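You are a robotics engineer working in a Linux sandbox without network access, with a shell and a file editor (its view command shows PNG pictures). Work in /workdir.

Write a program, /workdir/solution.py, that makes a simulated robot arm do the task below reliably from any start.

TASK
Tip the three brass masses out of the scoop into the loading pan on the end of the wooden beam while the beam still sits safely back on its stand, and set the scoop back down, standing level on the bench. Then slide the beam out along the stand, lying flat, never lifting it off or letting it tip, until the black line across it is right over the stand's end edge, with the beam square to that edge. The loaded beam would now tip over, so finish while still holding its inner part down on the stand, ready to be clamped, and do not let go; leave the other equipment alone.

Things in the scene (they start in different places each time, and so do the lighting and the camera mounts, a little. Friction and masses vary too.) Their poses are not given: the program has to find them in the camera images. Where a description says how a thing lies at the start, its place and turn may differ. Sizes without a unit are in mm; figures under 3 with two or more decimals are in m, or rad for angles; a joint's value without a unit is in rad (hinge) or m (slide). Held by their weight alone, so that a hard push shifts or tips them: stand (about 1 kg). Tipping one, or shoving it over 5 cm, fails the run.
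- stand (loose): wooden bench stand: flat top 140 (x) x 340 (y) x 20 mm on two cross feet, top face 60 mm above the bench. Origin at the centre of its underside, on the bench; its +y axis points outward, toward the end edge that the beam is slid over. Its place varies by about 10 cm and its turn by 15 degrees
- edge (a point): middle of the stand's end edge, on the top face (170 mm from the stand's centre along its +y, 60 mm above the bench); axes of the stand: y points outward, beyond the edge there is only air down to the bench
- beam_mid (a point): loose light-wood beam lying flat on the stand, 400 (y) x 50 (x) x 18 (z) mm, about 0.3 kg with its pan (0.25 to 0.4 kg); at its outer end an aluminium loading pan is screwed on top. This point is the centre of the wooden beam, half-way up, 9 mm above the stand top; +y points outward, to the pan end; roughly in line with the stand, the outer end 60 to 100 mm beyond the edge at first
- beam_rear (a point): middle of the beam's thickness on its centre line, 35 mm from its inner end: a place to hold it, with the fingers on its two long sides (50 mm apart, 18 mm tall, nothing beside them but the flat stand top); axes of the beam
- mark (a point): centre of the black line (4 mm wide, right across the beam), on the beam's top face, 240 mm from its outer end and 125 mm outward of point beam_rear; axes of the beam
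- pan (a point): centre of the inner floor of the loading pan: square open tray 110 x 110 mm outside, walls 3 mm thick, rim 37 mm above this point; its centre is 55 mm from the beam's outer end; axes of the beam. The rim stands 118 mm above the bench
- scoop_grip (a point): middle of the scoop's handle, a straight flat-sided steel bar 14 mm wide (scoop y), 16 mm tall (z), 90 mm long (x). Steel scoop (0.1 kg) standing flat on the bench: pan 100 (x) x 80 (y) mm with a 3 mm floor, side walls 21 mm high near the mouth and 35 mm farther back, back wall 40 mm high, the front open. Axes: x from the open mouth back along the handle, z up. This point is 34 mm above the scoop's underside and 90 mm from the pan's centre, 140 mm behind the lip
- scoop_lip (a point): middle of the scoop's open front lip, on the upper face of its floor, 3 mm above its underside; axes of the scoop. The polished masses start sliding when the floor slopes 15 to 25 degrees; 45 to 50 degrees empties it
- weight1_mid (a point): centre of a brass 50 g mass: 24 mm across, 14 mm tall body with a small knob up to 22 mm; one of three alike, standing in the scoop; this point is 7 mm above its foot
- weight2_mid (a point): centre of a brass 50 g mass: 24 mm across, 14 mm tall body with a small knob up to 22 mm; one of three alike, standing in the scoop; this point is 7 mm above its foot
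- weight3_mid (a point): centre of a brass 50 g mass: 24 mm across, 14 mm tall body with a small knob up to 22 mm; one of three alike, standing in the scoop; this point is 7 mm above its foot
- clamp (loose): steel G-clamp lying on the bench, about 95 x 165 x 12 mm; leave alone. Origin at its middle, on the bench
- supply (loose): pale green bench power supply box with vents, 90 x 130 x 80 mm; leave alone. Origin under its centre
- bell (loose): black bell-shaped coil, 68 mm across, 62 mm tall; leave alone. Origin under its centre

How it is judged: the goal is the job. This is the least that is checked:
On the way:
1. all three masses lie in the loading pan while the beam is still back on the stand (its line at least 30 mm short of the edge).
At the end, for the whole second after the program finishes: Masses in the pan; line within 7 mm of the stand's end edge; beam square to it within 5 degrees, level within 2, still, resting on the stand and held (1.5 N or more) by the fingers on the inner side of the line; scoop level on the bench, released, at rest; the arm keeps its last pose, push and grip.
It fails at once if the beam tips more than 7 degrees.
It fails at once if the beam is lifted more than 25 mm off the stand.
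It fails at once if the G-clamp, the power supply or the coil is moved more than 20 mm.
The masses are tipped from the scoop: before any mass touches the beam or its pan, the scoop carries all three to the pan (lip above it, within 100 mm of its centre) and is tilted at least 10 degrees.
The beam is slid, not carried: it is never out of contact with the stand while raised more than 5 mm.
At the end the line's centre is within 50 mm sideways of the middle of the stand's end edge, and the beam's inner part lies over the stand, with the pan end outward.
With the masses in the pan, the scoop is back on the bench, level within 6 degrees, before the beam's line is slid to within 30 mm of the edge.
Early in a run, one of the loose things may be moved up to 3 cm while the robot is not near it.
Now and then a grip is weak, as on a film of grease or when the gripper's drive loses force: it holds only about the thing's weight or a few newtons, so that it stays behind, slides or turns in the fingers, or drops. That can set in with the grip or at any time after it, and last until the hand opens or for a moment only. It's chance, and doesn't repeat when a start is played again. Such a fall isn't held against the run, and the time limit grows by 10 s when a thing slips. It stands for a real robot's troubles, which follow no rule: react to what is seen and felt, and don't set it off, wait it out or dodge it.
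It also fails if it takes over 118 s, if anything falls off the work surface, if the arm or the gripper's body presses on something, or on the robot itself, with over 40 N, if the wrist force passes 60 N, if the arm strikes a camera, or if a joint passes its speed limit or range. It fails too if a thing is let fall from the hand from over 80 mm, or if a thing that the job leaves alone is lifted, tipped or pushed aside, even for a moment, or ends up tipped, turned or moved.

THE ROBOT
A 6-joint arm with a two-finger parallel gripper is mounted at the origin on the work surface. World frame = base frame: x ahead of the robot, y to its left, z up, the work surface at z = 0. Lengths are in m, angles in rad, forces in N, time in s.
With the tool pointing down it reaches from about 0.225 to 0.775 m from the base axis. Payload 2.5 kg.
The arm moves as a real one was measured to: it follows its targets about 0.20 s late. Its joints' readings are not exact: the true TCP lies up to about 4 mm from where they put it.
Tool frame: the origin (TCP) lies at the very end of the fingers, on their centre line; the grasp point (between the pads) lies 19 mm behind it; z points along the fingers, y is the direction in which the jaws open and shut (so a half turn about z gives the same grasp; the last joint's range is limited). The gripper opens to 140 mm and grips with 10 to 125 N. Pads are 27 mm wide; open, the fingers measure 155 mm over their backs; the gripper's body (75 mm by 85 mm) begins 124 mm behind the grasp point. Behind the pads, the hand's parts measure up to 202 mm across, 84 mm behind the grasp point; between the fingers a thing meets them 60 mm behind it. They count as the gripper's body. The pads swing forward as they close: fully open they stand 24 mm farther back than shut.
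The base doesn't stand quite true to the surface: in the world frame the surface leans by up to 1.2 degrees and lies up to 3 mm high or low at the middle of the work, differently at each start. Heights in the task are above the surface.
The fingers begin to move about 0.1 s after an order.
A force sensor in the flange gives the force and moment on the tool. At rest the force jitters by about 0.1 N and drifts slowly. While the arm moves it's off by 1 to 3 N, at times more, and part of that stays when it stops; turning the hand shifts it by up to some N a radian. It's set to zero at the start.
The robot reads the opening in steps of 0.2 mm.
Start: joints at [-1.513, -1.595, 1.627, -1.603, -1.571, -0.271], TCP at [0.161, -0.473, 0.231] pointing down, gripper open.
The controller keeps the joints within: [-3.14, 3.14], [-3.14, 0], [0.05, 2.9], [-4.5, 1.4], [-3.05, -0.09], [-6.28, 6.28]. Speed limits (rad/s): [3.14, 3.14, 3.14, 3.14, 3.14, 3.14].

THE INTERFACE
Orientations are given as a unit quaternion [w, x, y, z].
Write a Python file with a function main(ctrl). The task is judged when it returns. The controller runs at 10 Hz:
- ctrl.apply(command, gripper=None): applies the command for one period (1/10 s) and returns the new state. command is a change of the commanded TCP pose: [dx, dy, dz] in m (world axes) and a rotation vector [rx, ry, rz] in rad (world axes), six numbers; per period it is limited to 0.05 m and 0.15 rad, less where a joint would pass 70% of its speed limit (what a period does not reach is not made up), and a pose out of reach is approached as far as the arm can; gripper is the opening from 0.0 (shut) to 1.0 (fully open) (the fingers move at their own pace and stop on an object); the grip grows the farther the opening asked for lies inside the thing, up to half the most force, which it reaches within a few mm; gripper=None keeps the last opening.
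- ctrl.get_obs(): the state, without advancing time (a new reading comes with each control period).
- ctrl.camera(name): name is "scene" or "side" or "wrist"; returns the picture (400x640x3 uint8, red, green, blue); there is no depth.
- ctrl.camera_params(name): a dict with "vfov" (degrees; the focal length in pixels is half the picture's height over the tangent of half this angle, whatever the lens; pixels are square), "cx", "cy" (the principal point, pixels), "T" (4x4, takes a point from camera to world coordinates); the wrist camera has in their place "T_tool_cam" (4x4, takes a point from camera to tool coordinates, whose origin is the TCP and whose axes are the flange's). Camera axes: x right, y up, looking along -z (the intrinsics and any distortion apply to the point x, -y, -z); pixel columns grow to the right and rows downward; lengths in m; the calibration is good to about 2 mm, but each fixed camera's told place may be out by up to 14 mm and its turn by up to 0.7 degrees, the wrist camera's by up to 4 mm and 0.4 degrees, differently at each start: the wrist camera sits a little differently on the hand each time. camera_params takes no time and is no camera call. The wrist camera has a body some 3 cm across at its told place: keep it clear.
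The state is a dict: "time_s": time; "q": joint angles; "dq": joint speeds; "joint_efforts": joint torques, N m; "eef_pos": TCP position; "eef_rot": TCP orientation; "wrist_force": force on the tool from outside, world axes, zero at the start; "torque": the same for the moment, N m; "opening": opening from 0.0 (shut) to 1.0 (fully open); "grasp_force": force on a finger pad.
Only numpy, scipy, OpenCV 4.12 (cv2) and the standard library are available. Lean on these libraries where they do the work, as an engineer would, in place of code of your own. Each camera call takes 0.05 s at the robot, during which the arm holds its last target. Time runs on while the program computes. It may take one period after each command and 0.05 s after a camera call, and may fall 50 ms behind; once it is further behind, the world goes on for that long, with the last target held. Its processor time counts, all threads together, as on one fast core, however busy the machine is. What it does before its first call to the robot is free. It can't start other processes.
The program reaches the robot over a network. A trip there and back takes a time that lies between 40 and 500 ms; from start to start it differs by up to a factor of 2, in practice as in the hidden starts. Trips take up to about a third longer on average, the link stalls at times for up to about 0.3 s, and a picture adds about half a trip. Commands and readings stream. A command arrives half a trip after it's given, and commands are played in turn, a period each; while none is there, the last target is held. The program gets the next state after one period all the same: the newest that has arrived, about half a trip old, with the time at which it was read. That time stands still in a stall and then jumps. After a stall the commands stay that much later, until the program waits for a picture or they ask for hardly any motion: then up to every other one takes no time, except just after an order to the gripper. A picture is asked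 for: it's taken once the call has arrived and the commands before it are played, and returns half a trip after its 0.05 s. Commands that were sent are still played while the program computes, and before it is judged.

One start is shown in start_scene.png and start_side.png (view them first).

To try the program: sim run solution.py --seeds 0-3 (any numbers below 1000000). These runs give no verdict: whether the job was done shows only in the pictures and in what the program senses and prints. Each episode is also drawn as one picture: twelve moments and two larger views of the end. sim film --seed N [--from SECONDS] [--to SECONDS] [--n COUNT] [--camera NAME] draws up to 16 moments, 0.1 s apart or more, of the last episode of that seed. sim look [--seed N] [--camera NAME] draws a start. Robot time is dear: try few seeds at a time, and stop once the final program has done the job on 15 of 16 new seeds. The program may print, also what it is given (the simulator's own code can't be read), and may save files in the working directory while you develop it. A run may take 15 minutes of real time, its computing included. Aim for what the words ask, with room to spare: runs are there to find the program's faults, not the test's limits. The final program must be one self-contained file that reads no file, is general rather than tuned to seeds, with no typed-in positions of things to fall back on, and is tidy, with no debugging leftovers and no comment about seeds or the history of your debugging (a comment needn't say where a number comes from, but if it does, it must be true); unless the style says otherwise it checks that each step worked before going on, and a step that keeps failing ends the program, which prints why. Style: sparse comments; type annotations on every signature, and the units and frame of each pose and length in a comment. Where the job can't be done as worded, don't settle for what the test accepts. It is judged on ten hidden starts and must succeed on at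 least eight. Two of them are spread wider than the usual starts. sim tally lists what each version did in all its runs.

View /workdir/start_scene.png

View /workdir/start_side.png

```bash
cd /workdir; ls -la; sim --help; sim run --help; sim film --help; sim look --help; nproc; python3 -V
```

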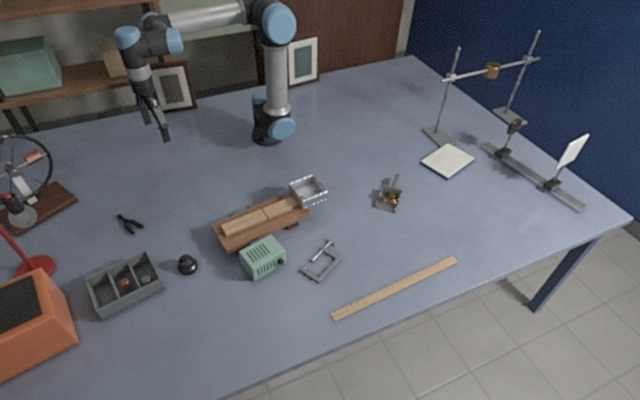

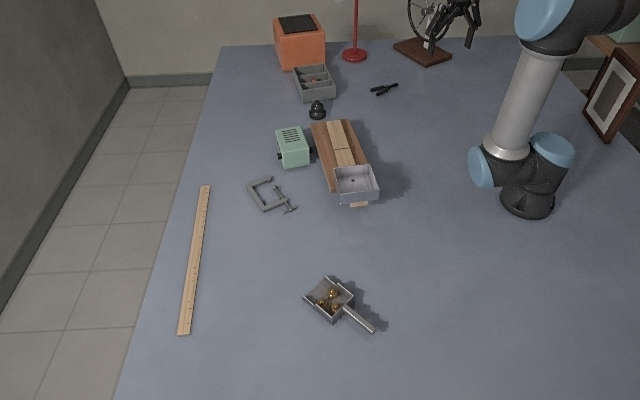

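```text
total 672
drwxr-xr-x  3 agent agent   4096 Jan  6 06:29 .
drwxr-xr-x 23 root  root    4096 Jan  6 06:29 ..
drwxr-xr-x  2 agent agent   4096 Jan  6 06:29 pics
-rw-r--r--  1 agent agent 364262 Jan  1  1970 start_scene.png
-rw-r--r--  1 agent agent 309200 Jan  1  1970 start_side.png
usage: sim [-h] {run,look,film,tally} ...

positional arguments:
  {run,look,film,tally}

options:
  -h, --help            show this help message and exit
usage: sim run [-h] [--seeds SEEDS] [--film] program

positional arguments:
  program

options:
  -h, --help     show this help message and exit
  --seeds SEEDS
  --film
usage: sim film [-h] [--seed SEED] [--from START] [--to STOP] [--n N]
                [--camera CAMERA]

options:
  -h, --help       show this help message and exit
  --seed SEED
  --from START
  --to STOP
  --n N
  --camera CAMERA
usage: sim look [-h] [--seed SEED] [--camera CAMERA]

options:
  -h, --help       show this help message and exit
  --seed SEED
  --camera CAMERA
4
Python 3.13.15
```

```bash
cd /workdir; for s in 0 1 2 3 4 5; do sim look --seed $s; done; sim look --seed 0 --camera wrist; ls -la pics; sim tally; python3 -c "import cv2,scipy,numpy;print(cv2.__version__,scipy.__version__,numpy.__version__)"; pip list 2>/dev/null
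```

```text
picture: /workdir/pics/look_1.png
picture: /workdir/pics/look_2.png
picture: /workdir/pics/look_3.png
picture: /workdir/pics/look_4.png
picture: /workdir/pics/look_5.png
picture: /workdir/pics/look_6.png
picture: /workdir/pics/look_7.png
total 2504
drwxr-xr-x 2 agent agent   4096 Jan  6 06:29 .
drwxr-xr-x 3 agent agent   4096 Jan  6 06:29 ..
-rw-r--r-- 1 agent agent 366152 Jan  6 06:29 look_1.png
-rw-r--r-- 1 agent agent 352507 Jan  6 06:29 look_2.png
-rw-r--r-- 1 agent agent 370415 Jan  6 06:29 look_3.png
-rw-r--r-- 1 agent agent 360620 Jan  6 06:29 look_4.png
-rw-r--r-- 1 agent agent 372634 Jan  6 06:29 look_5.png
-rw-r--r-- 1 agent agent 353476 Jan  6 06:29 look_6.png
-rw-r--r-- 1 agent agent 363119 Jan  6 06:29 look_7.png
no runs yet
4.12.0 1.16.1 2.3.5
```

```bash
cd /workdir; python3 -c "
import cv2,numpy as np
im=[cv2.imread(f'pics/look_{i}.png') for i in range(1,7)]
cv2.imwrite('m.png',np.vstack([np.hstack(im[i:i+2]) for i in (0,2,4)]))"
```

View /workdir/m.png

View /workdir/pics/look_7.png

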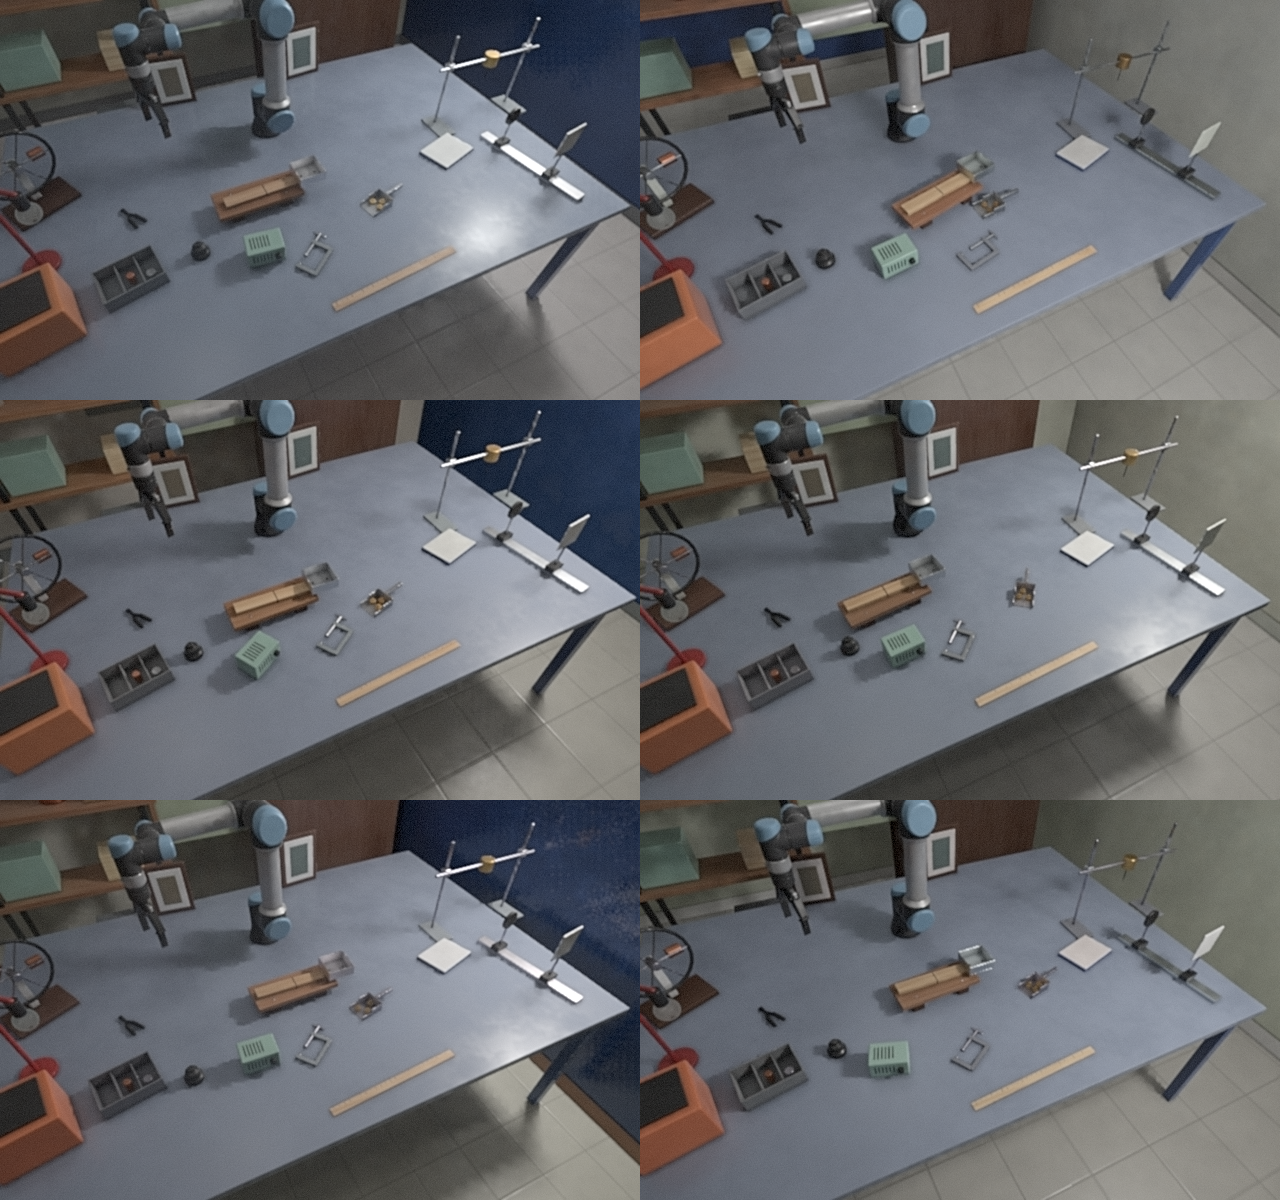

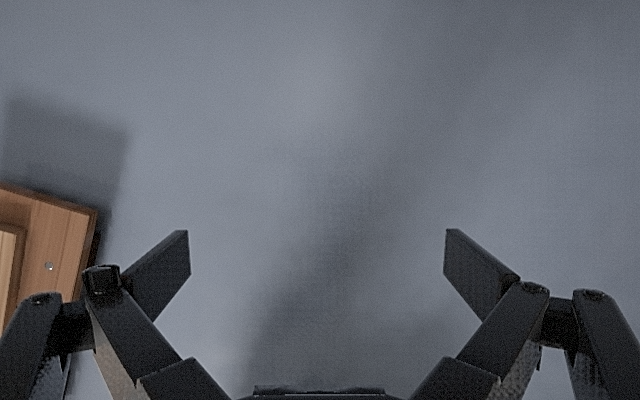

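```bash
cd /workdir; mkdir -p d; cat > probe.py <<'E'
import numpy as np, cv2, pickle, time
def main(ctrl):
    np.set_printoptions(precision=4,suppress=True)
    print(ctrl.get_obs())
    for n in ('scene','side','wrist'):
        print(n,ctrl.camera_params(n))
    for n in ('scene','side','wrist'):
        ctrl.camera(n); print(ctrl.get_obs()['time_s'])
    for i in range(5):
        print(ctrl.apply([0,0,0.01,0,0,0])['time_s'])
    import os; print(os.getcwd())
E
sim run probe.py --seeds 0
```

```text
seed 0: ran (4.03 s)
  peaks (forces smoothed over 0.04 s; joint_speed as a share of its limit): {'wrist_N': 0.64, 'joint_speed': 0.08}
  printed:
    {'time_s': 0.0, 'q': array([-1.5133, -1.5945,  1.6272, -1.6035, -1.5708, -0.2714]), 'dq': array([ 0.0005, -0.    , -0.0005, -0.0004, -0.0001, -0.0003]), 'joint_efforts': array([ -0.1762, -22.2933, -23.724 ,  -2.6516,  -0.0079,   0.0016]), 'eef_pos': array([ 0.1614, -0.4732,  0.2312]), 'eef_rot': array([-0.    ,  0.8133, -0.5818, -0.    ]), 'wrist_force': array([0., 0., 0.]), 'torque': array([-0.    , -0.0007,  0.0004]), 'grasp_force': 0.0, 'opening': 1.0006857142857142}
    scene {'vfov': 53.922921091435356, 'cx': 314.4958234976342, 'cy': 207.56400712275908, 'T': array([[ 0.4207, -0.6669,  0.615 ,  1.5141],
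           [ 0.9071,  0.2968, -0.2985, -0.463 ],
           [ 0.0166,  0.6834,  0.7298,  1.1588],
           [ 0.    ,  0.    ,  0.    ,  1.    ]])}
    side {'vfov': 53.34124352881272, 'cx': 322.5006155207925, 'cy': 189.6291413416583, 'T': array([[-0.9997,  0.0084,  0.0231,  0.6521],
           [ 0.0108, -0.6957,  0.7183,  0.7793],
           [ 0.0221,  0.7183,  0.6954,  0.864 ],
           [ 0.    ,  0.    ,  0.    ,  1.    ]])}
    wrist {'vfov': 55.53819641045378, 'cx': 317.28538042636336, 'cy': 198.87803602236062, 'T_tool_cam': array([[ 0.0001,  0.9775,  0.2111,  0.0707],
           [ 1.    , -0.0001, -0.    ,  0.0023],
           [ 0.    ,  0.2111, -0.9775, -0.223 ],
           [ 0.    ,  0.    ,  0.    ,  1.    ]])}
    0.4417
    1.075
    1.75
    1.8333
    1.9333
    2.0333
    2.1583
    2.275
    /workdir
seed 0 drawn, picture: /workdir/pics/film_1_0.png
1 run
```

```bash
cd /workdir; cat > probe.py <<'E'
import numpy as np, cv2, pickle, time, os
from scipy.spatial.transform import Rotation as Ro
def R_of(o): 
    q=o['eef_rot']; return Ro.from_quat([q[1],q[2],q[3],q[0]])
def down(yaw): return Ro.from_euler('z',yaw)*Ro.from_euler('x',np.pi)
def main(ctrl):
    np.set_printoptions(precision=4,suppress=True)
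    o=ctrl.get_obs(); P=[np.array(o['eef_pos']),R_of(o)]
    prm={n:ctrl.camera_params(n) for n in ('scene','side','wrist')}
    shots=[]
    def shot(n):
        im=ctrl.camera(n); o=ctrl.get_obs(); shots.append((n,im,o)); return im
    def move(p,R,g=None):
        p=np.array(p);dp=p-P[0]; dr=(R*P[1].inv()).as_rotvec()
        n=int(max(np.linalg.norm(dp)/0.025,np.linalg.norm(dr)/0.08,3))+1
        s=np.linspace(0,1,n+1); s=s*s*(3-2*s)
        for d in np.diff(s): ctrl.apply(np.r_[dp*d,dr*d],g)
        P[:]=[p,R]
        for i in range(9):
            o=ctrl.apply(np.zeros(6))
            print(round(o['time_s'],2),(o['eef_pos']-p)*1000,(R_of(o)*R.inv()).as_rotvec()*1000,o['wrist_force'],o['opening'])
        print(o['q'])
    shot('scene'); im=shot('side')
    c=prm['side']; f=200/np.tan(np.radians(c['vfov'])/2); T=np.array(c['T'])
    hsv=cv2.cvtColor(im,cv2.COLOR_RGB2HSV)
    m=(hsv[...,0]>5)&(hsv[...,0]<30)&(hsv[...,1]>70)&(hsv[...,2]>50)
    v,u=np.nonzero(m); d=np.c_[(u-c['cx'])/f,-(v-c['cy'])/f,-np.ones(len(u))]@T[:3,:3].T
    def on(z): return T[:3,3]+d*((z-T[2,3])/d[:,2])[:,None]
    w=on(.06); k=(w[:,0]>.3)&(w[:,0]<.72)&(w[:,1]>-.45)&(w[:,1]<.12); st=w[k].mean(0)
    w=on(.015); k=(w[:,0]>.3)&(w[:,0]<.8)&(w[:,1]>.18)&(w[:,1]<.55); sc=np.median(w[k],0)
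    print(st,sc)
    move([st[0]-.02,st[1]+.04,.24],down(0)); shot('wrist')
    move([st[0],st[1]-.03,.16],down(np.pi/2),0.55); shot('wrist')
    move([sc[0]-.02,sc[1],.22],down(0),1.0); shot('wrist')
    move([sc[0]-.02,sc[1]+.02,.09],down(-.8)); shot('wrist')
    n=len([x for x in os.listdir('d') if x.startswith('p')])
    pickle.dump((prm,shots),open(f'd/p{int(prm["side"]["cx"]*1000)}.pkl','wb'))
E
sim run probe.py --seeds 0-1; ls d
```

```text
seed 0: ran (15.8 s)
  peaks (forces smoothed over 0.04 s; joint_speed as a share of its limit): {'wrist_N': 1.41, 'joint_speed': 0.56}
  printed:
    [ 0.4545 -0.2024  0.06  ] [0.6532 0.2366 0.015 ]
    2.87 [-72.6985 -85.507   -2.2961] [  -0.1069   -0.2179 -336.78  ] [-7.6181 -2.5608  0.2256] 1.0006857142857142
    3.0 [-46.8072 -55.5409  -1.4339] [  -0.0406   -0.2077 -217.68  ] [-8.7331 -3.9995  0.3015] 1.0006857142857142
    3.07 [-35.5604 -42.3581  -1.0933] [   0.0394   -0.1158 -165.672 ] [-8.5643 -2.4506  0.2073] 1.0006857142857142
    3.18 [-19.5398 -23.4779  -0.5683] [  0.0848  -0.1187 -91.428 ] [-8.9866 -3.6989 -0.3962] 1.0006857142857142
    3.29 [ -9.2655 -11.2447  -0.2578] [  0.06    -0.1123 -43.728 ] [-9.0517 -3.634  -0.2707] 1.0006857142857142
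    3.39 [-3.8588 -4.6863 -0.0485] [ -0.0073  -0.1807 -18.36  ] [-9.4789 -3.9647  0.1936] 1.0006857142857142
    3.44 [-2.3725 -2.9474  0.0092] [ -0.0406  -0.1851 -11.46  ] [-9.5547 -4.0593  0.0654] 1.0006857142857142
    3.59 [-0.5262 -0.7076  0.0256] [-0.0684 -0.1034 -2.7   ] [-9.8723 -4.0807 -0.1855] 1.0006857142857142
    3.66 [-0.2866 -0.3374 -0.0316] [ 0.0671  0.0348 -1.404 ] [-9.7666 -4.6223 -0.3576] 1.0006857142857142
    [-0.6518 -1.6842  1.6878 -1.5744 -1.5708 -0.6504]
    6.51 [-3.6591 12.9828 14.8938] [   0.058     0.0297 -292.4603] [ -9.3674 -15.2889  -0.1907] 0.550092857142857
    6.56 [-3.0982 11.0104 12.6188] [   0.1027    0.071  -248.1563] [ -8.9205 -16.0449  -0.2699] 0.550092857142857
    6.69 [-1.8043  6.4157  7.4011] [   0.0696    0.0174 -145.3523] [ -6.4507 -15.7118   0.2143] 0.550092857142857
    6.81 [-0.9928  3.3737  3.8847] [  0.1103   0.1377 -76.9523] [ -6.6879 -16.6522  -0.1871] 0.550092857142857
    6.91 [-0.4746  1.6372  1.8347] [  0.1629   0.1556 -37.4243] [ -6.8916 -16.1195   0.3331] 0.550092857142857
    7.0 [-0.2099  0.7468  0.7743] [  0.1745   0.1288 -16.7963] [ -6.5054 -16.2025  -0.0718] 0.550092857142857
    7.08 [-0.1203  0.3349  0.3388] [ 0.1573  0.144  -7.7123] [ -6.1238 -16.5115  -0.1493] 0.550092857142857
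    7.18 [-0.0216  0.1015  0.1677] [ 0.0448  0.0192 -2.9363] [ -6.5325 -16.2042   0.2128] 0.550092857142857
    7.26 [-0.0055  0.0284  0.0953] [ 0.0376 -0.0067 -1.4723] [ -6.3697 -16.3713   0.0192] 0.550092857142857
    [-0.7383 -1.5482  1.7639 -1.7865 -1.5708 -2.3076]
    10.21 [-30.1898 -83.0883 -10.0722] [  0.0734  -0.072  276.024 ] [-11.254   -5.989   -0.2717] 0.9992642857142858
    10.31 [-21.2474 -58.983   -7.0628] [  0.0677  -0.0296 195.888 ] [-10.4093  -6.4686  -0.0853] 0.9992642857142858
    10.34 [-18.5683 -51.6899  -6.1568] [  0.0442  -0.0519 171.768 ] [-10.3412  -5.8242  -0.5976] 0.9992642857142858
    10.46 [-10.5589 -29.7168  -3.4926] [ 0.0372 -0.0734 99.204 ] [-9.5972 -4.5237 -0.5192] 0.9992642857142858
    10.6 [ -4.0454 -11.545   -1.4073] [ 0.0296  0.0241 39.288 ] [-9.128  -4.4543  0.2609] 0.9992642857142858
    10.69 [-1.7901 -5.1781 -0.5638] [ 0.0732 -0.1993 18.192 ] [-9.1649 -4.1435  0.4326] 0.9992642857142858
    10.8 [-0.6512 -1.7927 -0.26  ] [0.007  0.0095 6.756 ] [-9.921  -4.5973 -0.0903] 0.9992642857142858
    10.9 [-0.2357 -0.6629 -0.115 ] [-0.0505 -0.0117  2.592 ] [-9.5418 -4.361   0.131 ] 0.9992642857142858
    11.02 [-0.062  -0.2324 -0.0445] [-0.0031 -0.0042  0.768 ] [-9.5912 -4.5374 -0.2933] 0.9992642857142858
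    [ 0.1578 -1.1578  1.1284 -1.5413 -1.5708  0.157 ]
    12.82 [  0.5626 -10.6438  69.5762] [ -0.0261  -0.2447 427.472 ] [-7.4875 -1.9685  0.1052] 0.9992642857142858
    12.93 [ 0.5225 -7.8189 51.1916] [ -0.027   -0.0403 315.092 ] [-6.3804 -1.7398 -0.349 ] 0.9992642857142858
    13.0 [ 0.4438 -5.8262 38.0479] [ -0.0506   0.174  234.98  ] [-5.7312 -1.4048  0.0475] 0.9992642857142858
    13.08 [ 0.2978 -3.8305 25.0249] [ -0.059    0.4129 155.48  ] [-4.6068 -0.3533  0.0183] 0.9992642857142858
    13.21 [ 0.0663 -1.636  10.4517] [-0.1203  0.6821 66.728 ] [-4.3561 -0.5154 -0.4844] 0.9992642857142858
    13.32 [-0.0202 -0.6347  3.8931] [-0.1519  0.5666 25.964 ] [-4.2502 -0.4422 -0.29  ] 0.9992642857142858
    13.4 [-0.0807 -0.2821  1.677 ] [-0.1271  0.4732 11.888 ] [-4.3888  0.022  -0.1499] 0.9992642857142858
    13.53 [ 0.0053 -0.0894  0.5148] [0.0007 0.1063 3.512 ] [-4.2619  0.0544  0.2296] 0.9992642857142858
    13.61 [-0.004  -0.0588  0.2177] [-0.0421  0.0738  1.46  ] [-4.0873  0.1172  0.1667] 0.9992642857142858
    [ 0.1876 -1.0995  1.3774 -1.8487 -1.5708  0.9861]
seed 1: stopped at 9.62 s: the program stopped with an error, or used up its computing time (9.62 s)
  peaks (forces smoothed over 0.04 s; joint_speed as a share of its limit): {'wrist_N': 0.75, 'joint_speed': 0.38}
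  printed:
    numpy/_core/fromnumeric.py:3860: RuntimeWarning: Mean of empty slice.
      return _methods._mean(a, axis=axis, dtype=dtype,
    numpy/_core/_methods.py:136: RuntimeWarning: invalid value encountered in divide
      ret = um.true_divide(
    Traceback (most recent call last):
      File "/workdir/probe.py", line 34, in main
        move([sc[0]-.02,sc[1],.22],down(0),1.0); shot('wrist')
        ~~~~^^^^^^^^^^^^^^^^^^^^^^^^^^^^^^^^^^^
      File "/workdir/probe.py", line 15, in move
        n=int(max(np.linalg.norm(dp)/0.025,np.linalg.norm(dr)/0.08,3))+1
          ~~~^^^^^^^^^^^^^^^^^^^^^^^^^^^^^^^^^^^^^^^^^^^^^^^^^^^^^^^^^
    ValueError: cannot convert float NaN to integer
    [ 0.5264 -0.0603  0.06  ] [nan nan nan]
    3.83 [-71.3221 -96.3857  -1.5842] [   0.0183   -0.238  -260.508 ] [ 2.7609  5.1577 -0.5354] 1.0006857142857142
    3.89 [-60.455  -81.706   -1.3044] [  -0.0371   -0.1059 -220.596 ] [ 2.0649  5.3196 -0.0612] 1.0006857142857142
    3.97 [-48.6982 -65.9988  -1.0111] [  -0.0165   -0.0622 -177.828 ] [ 2.1135  6.0407 -1.5111] 1.0006857142857142
    4.15 [-24.0696 -32.8641  -0.4714] [  0.0626   0.1139 -88.092 ] [2.7481 6.3175 0.3555] 1.0006857142857142
    4.25 [-13.9988 -19.2339  -0.2552] [  0.0984   0.0767 -51.384 ] [ 2.3742  6.261  -0.2068] 1.0006857142857142
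    4.36 [-6.4502 -8.9348 -0.1138] [  0.1165   0.0589 -23.832 ] [2.9187 7.0975 0.3409] 1.0006857142857142
    4.43 [-3.361  -4.6468 -0.061 ] [  0.0632   0.0514 -12.408 ] [2.4536 6.8286 0.1501] 1.0006857142857142
    4.53 [-1.3023 -1.7812 -0.0461] [ 0.0667  0.063  -4.8   ] [ 2.3067  6.93   -0.1364] 1.0006857142857142
    4.66 [-0.376  -0.4653  0.0012] [ 0.037   0.0096 -1.368 ] [ 2.1141  6.5238 -0.1033] 1.0006857142857142
    [-0.3087 -1.5792  1.5897 -1.5813 -1.5708 -0.3073]
    7.65 [-5.2948 18.8269 21.5941] [  -0.0412   -0.0699 -423.3083] [-3.1467 10.4033  0.2817] 0.550092857142857
    7.75 [-4.0794 14.424  16.4582] [  -0.0402    0.1052 -323.7323] [-3.737  10.1399  0.9238] 0.550092857142857
    7.87 [-2.7902  9.8147 11.1689] [  -0.0003    0.1346 -220.3403] [-4.3903 11.0661  0.0515] 0.550092857142857
    7.96 [-1.8921  6.7303  7.6391] [   0.0651    0.0878 -151.0043] [-4.0892 11.1421  0.3011] 0.550092857142857
    8.04 [-1.2722  4.3909  4.9655] [  0.0246   0.141  -98.7203] [-5.3358 10.807   0.0002] 0.550092857142857
    8.16 [-0.6093  1.9837  2.2523] [ -0.009    0.143  -45.5243] [-4.5966 10.9758 -0.0527] 0.550092857142857
    8.25 [-0.2833  0.9347  0.9905] [  0.0308   0.1397 -21.1283] [-5.7044 10.8575 -0.0061] 0.550092857142857
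    8.32 [-0.1538  0.5027  0.5374] [  0.0072   0.0847 -11.4083] [-5.703  10.5159  0.1287] 0.550092857142857
    8.45 [-0.0571  0.1599  0.14  ] [ 0.0306  0.048  -3.1763] [-5.3463 10.9006  0.0212] 0.550092857142857
    [-0.4232 -1.4913  1.7037 -1.7832 -1.5708 -1.9908]
seed 0 drawn, picture: /workdir/pics/film_3_0.png
seed 1 drawn, picture: /workdir/pics/film_3_1.png
2 run
p322500.pkl
```

```bash
cd /workdir; python3 -c "
import cv2,numpy as np,pickle
prm,sh=pickle.load(open('d/p322500.pkl','rb'))
im=[s[1][...,::-1] for s in sh]
cv2.imwrite('m.png',np.vstack([np.hstack(im[i:i+2]) for i in (0,2,4)]))
cv2.imwrite('m2.png',cv2.resize(im[5],None,fx=2.5,fy=2.5,interpolation=cv2.INTER_CUBIC))"
```

View /workdir/m.png

View /workdir/m2.png

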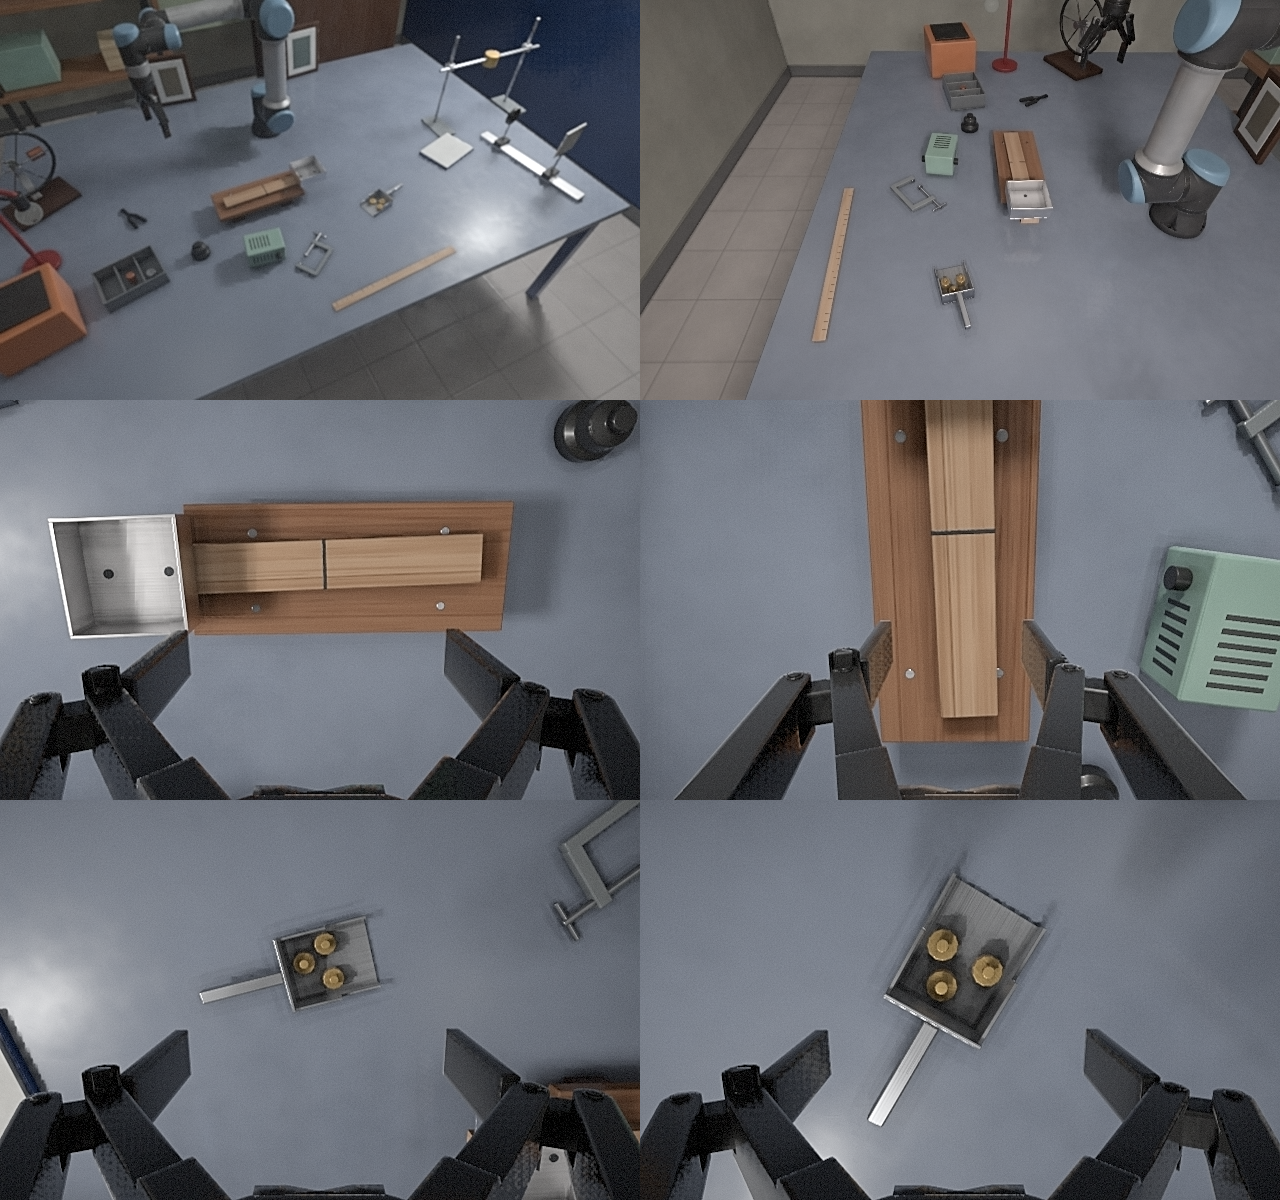

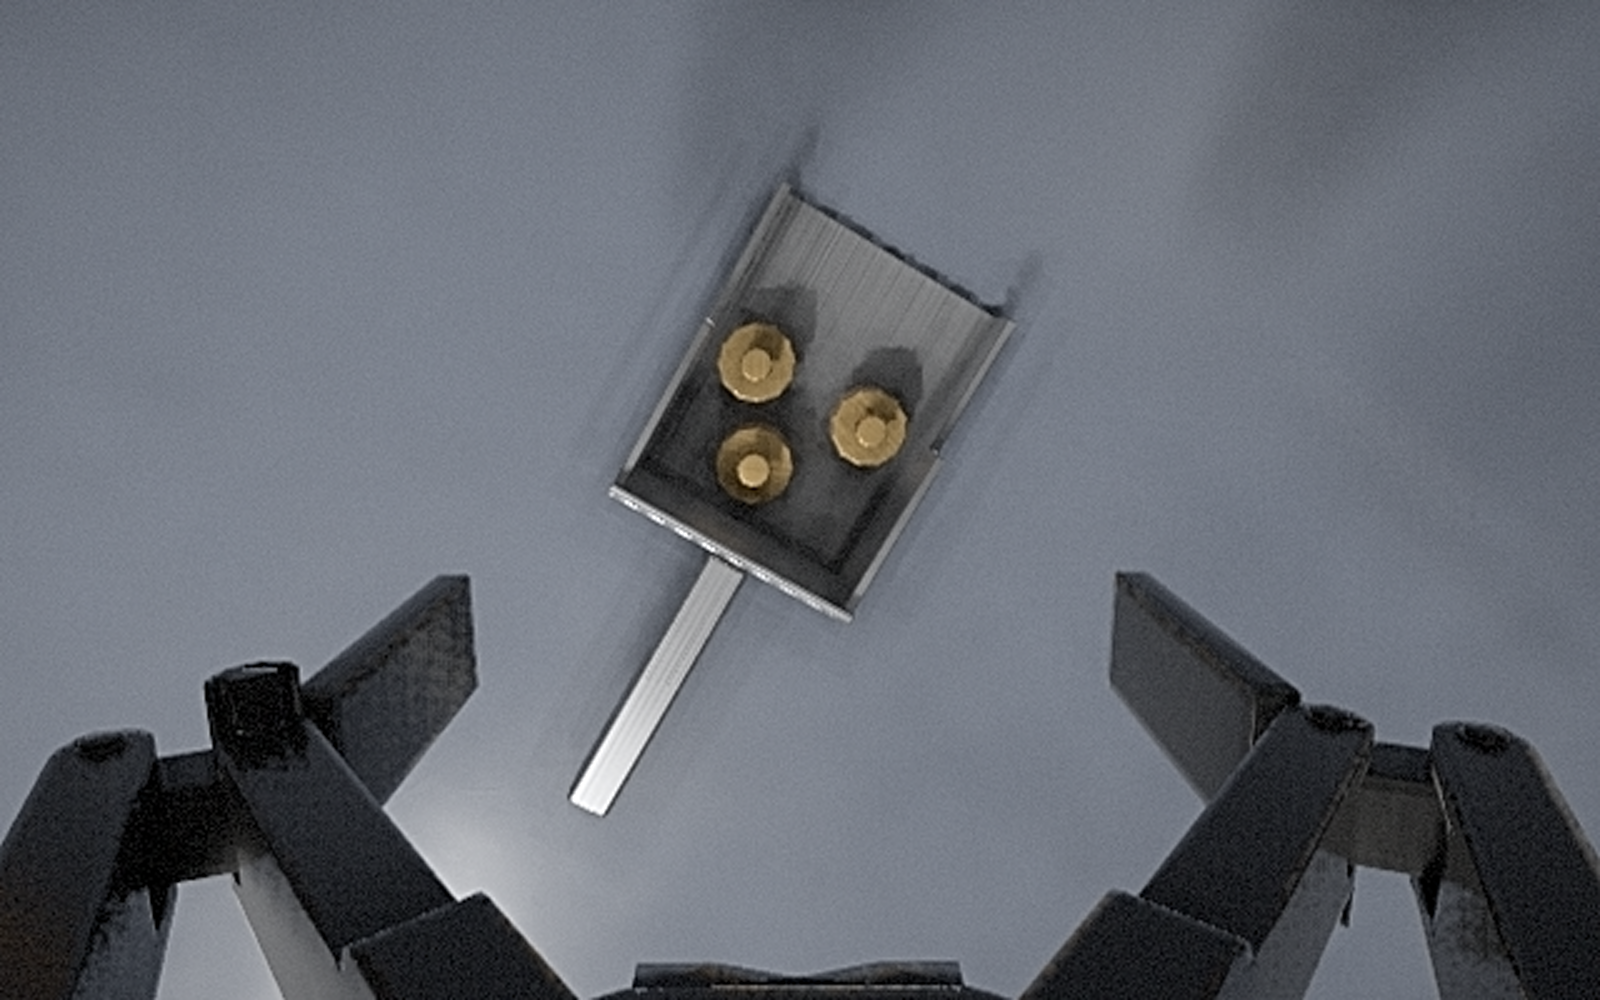

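```bash
cd /workdir; cat > grab.py <<'E'
import pickle
def main(ctrl):
    prm={n:ctrl.camera_params(n) for n in ('scene','side','wrist')}
    shots=[(n,ctrl.camera(n),ctrl.get_obs()) for n in ('scene','side','wrist')]
    k=int(prm["side"]["cx"]*1000); print(k, prm['wrist']['T_tool_cam'][:3,3],prm['wrist']['vfov'])
    pickle.dump((prm,shots),open(f'd/g{k}.pkl','wb'))
E
sim run grab.py --seeds 1-12 | grep -v -e peaks -e printed -e drawn
python3 -c "
import cv2,numpy as np,pickle,glob
im=[]
for f in sorted(glob.glob('d/g*.pkl')):
    prm,sh=pickle.load(open(f,'rb'))
    c=prm['side']; fo=200/np.tan(np.radians(c['vfov'])/2); Ti=np.linalg.inv(c['T'])
    X,Y=np.meshgrid(np.arange(.9,.15,-.002),np.arange(-.5,.55,.002))
    P=np.stack([X,Y,0*X+.02,0*X+1],-1)@Ti.T
    o=cv2.remap(sh[1][1],(c['cx']+fo*P[...,0]/-P[...,2]).astype('f'),(c['cy']-fo*P[...,1]/-P[...,2]).astype('f'),1)
    im.append(o[...,::-1])
cv2.imwrite('m.png',np.vstack([np.hstack(im[i:i+4]) for i in (0,4,8)]))"
```

View /workdir/m.png

```text
seed 1: ran (3.82 s)
    322500 [ 0.07072873  0.00228195 -0.2229575 ] 55.53819641045378
seed 2: ran (3.68 s)
    322500 [ 0.07073137  0.00227737 -0.22295349] 55.53819641045378
seed 3: ran (2.92 s)
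    322500 [ 0.0707303   0.00228324 -0.22295891] 55.53819641045378
seed 4: ran (2.86 s)
    322500 [ 0.07072746  0.00228188 -0.22295728] 55.53819641045378
seed 5: ran (3.07 s)
    322500 [ 0.07073141  0.00227973 -0.22295572] 55.53819641045378
seed 6: ran (3.32 s)
    322500 [ 0.07072928  0.0022825  -0.22295808] 55.53819641045378
seed 7: ran (3.04 s)
    322500 [ 0.07072917  0.00227944 -0.22295518] 55.53819641045378
seed 8: ran (3.24 s)
    322500 [ 0.07073289  0.00227702 -0.22295334] 55.53819641045378
seed 9: ran (2.93 s)
    322500 [ 0.07072498  0.0022793  -0.22295456] 55.53819641045378
seed 10: ran (2.84 s)
    322500 [ 0.07072738  0.00228358 -0.22295889] 55.53819641045378
seed 11: ran (3.59 s)
    322500 [ 0.07073053  0.00227515 -0.22295131] 55.53819641045378
seed 12: ran (3.2 s)
    322500 [ 0.07073129  0.00228324 -0.22295904] 55.53819641045378
12 run
Traceback (most recent call last):
  File "<string>", line 11, in <module>
    cv2.imwrite('m.png',np.vstack([np.hstack(im[i:i+4]) for i in (0,4,8)]))
                                   ~~~~~~~~~^^^^^^^^^^^
ValueError: need at least one array to concatenate
```

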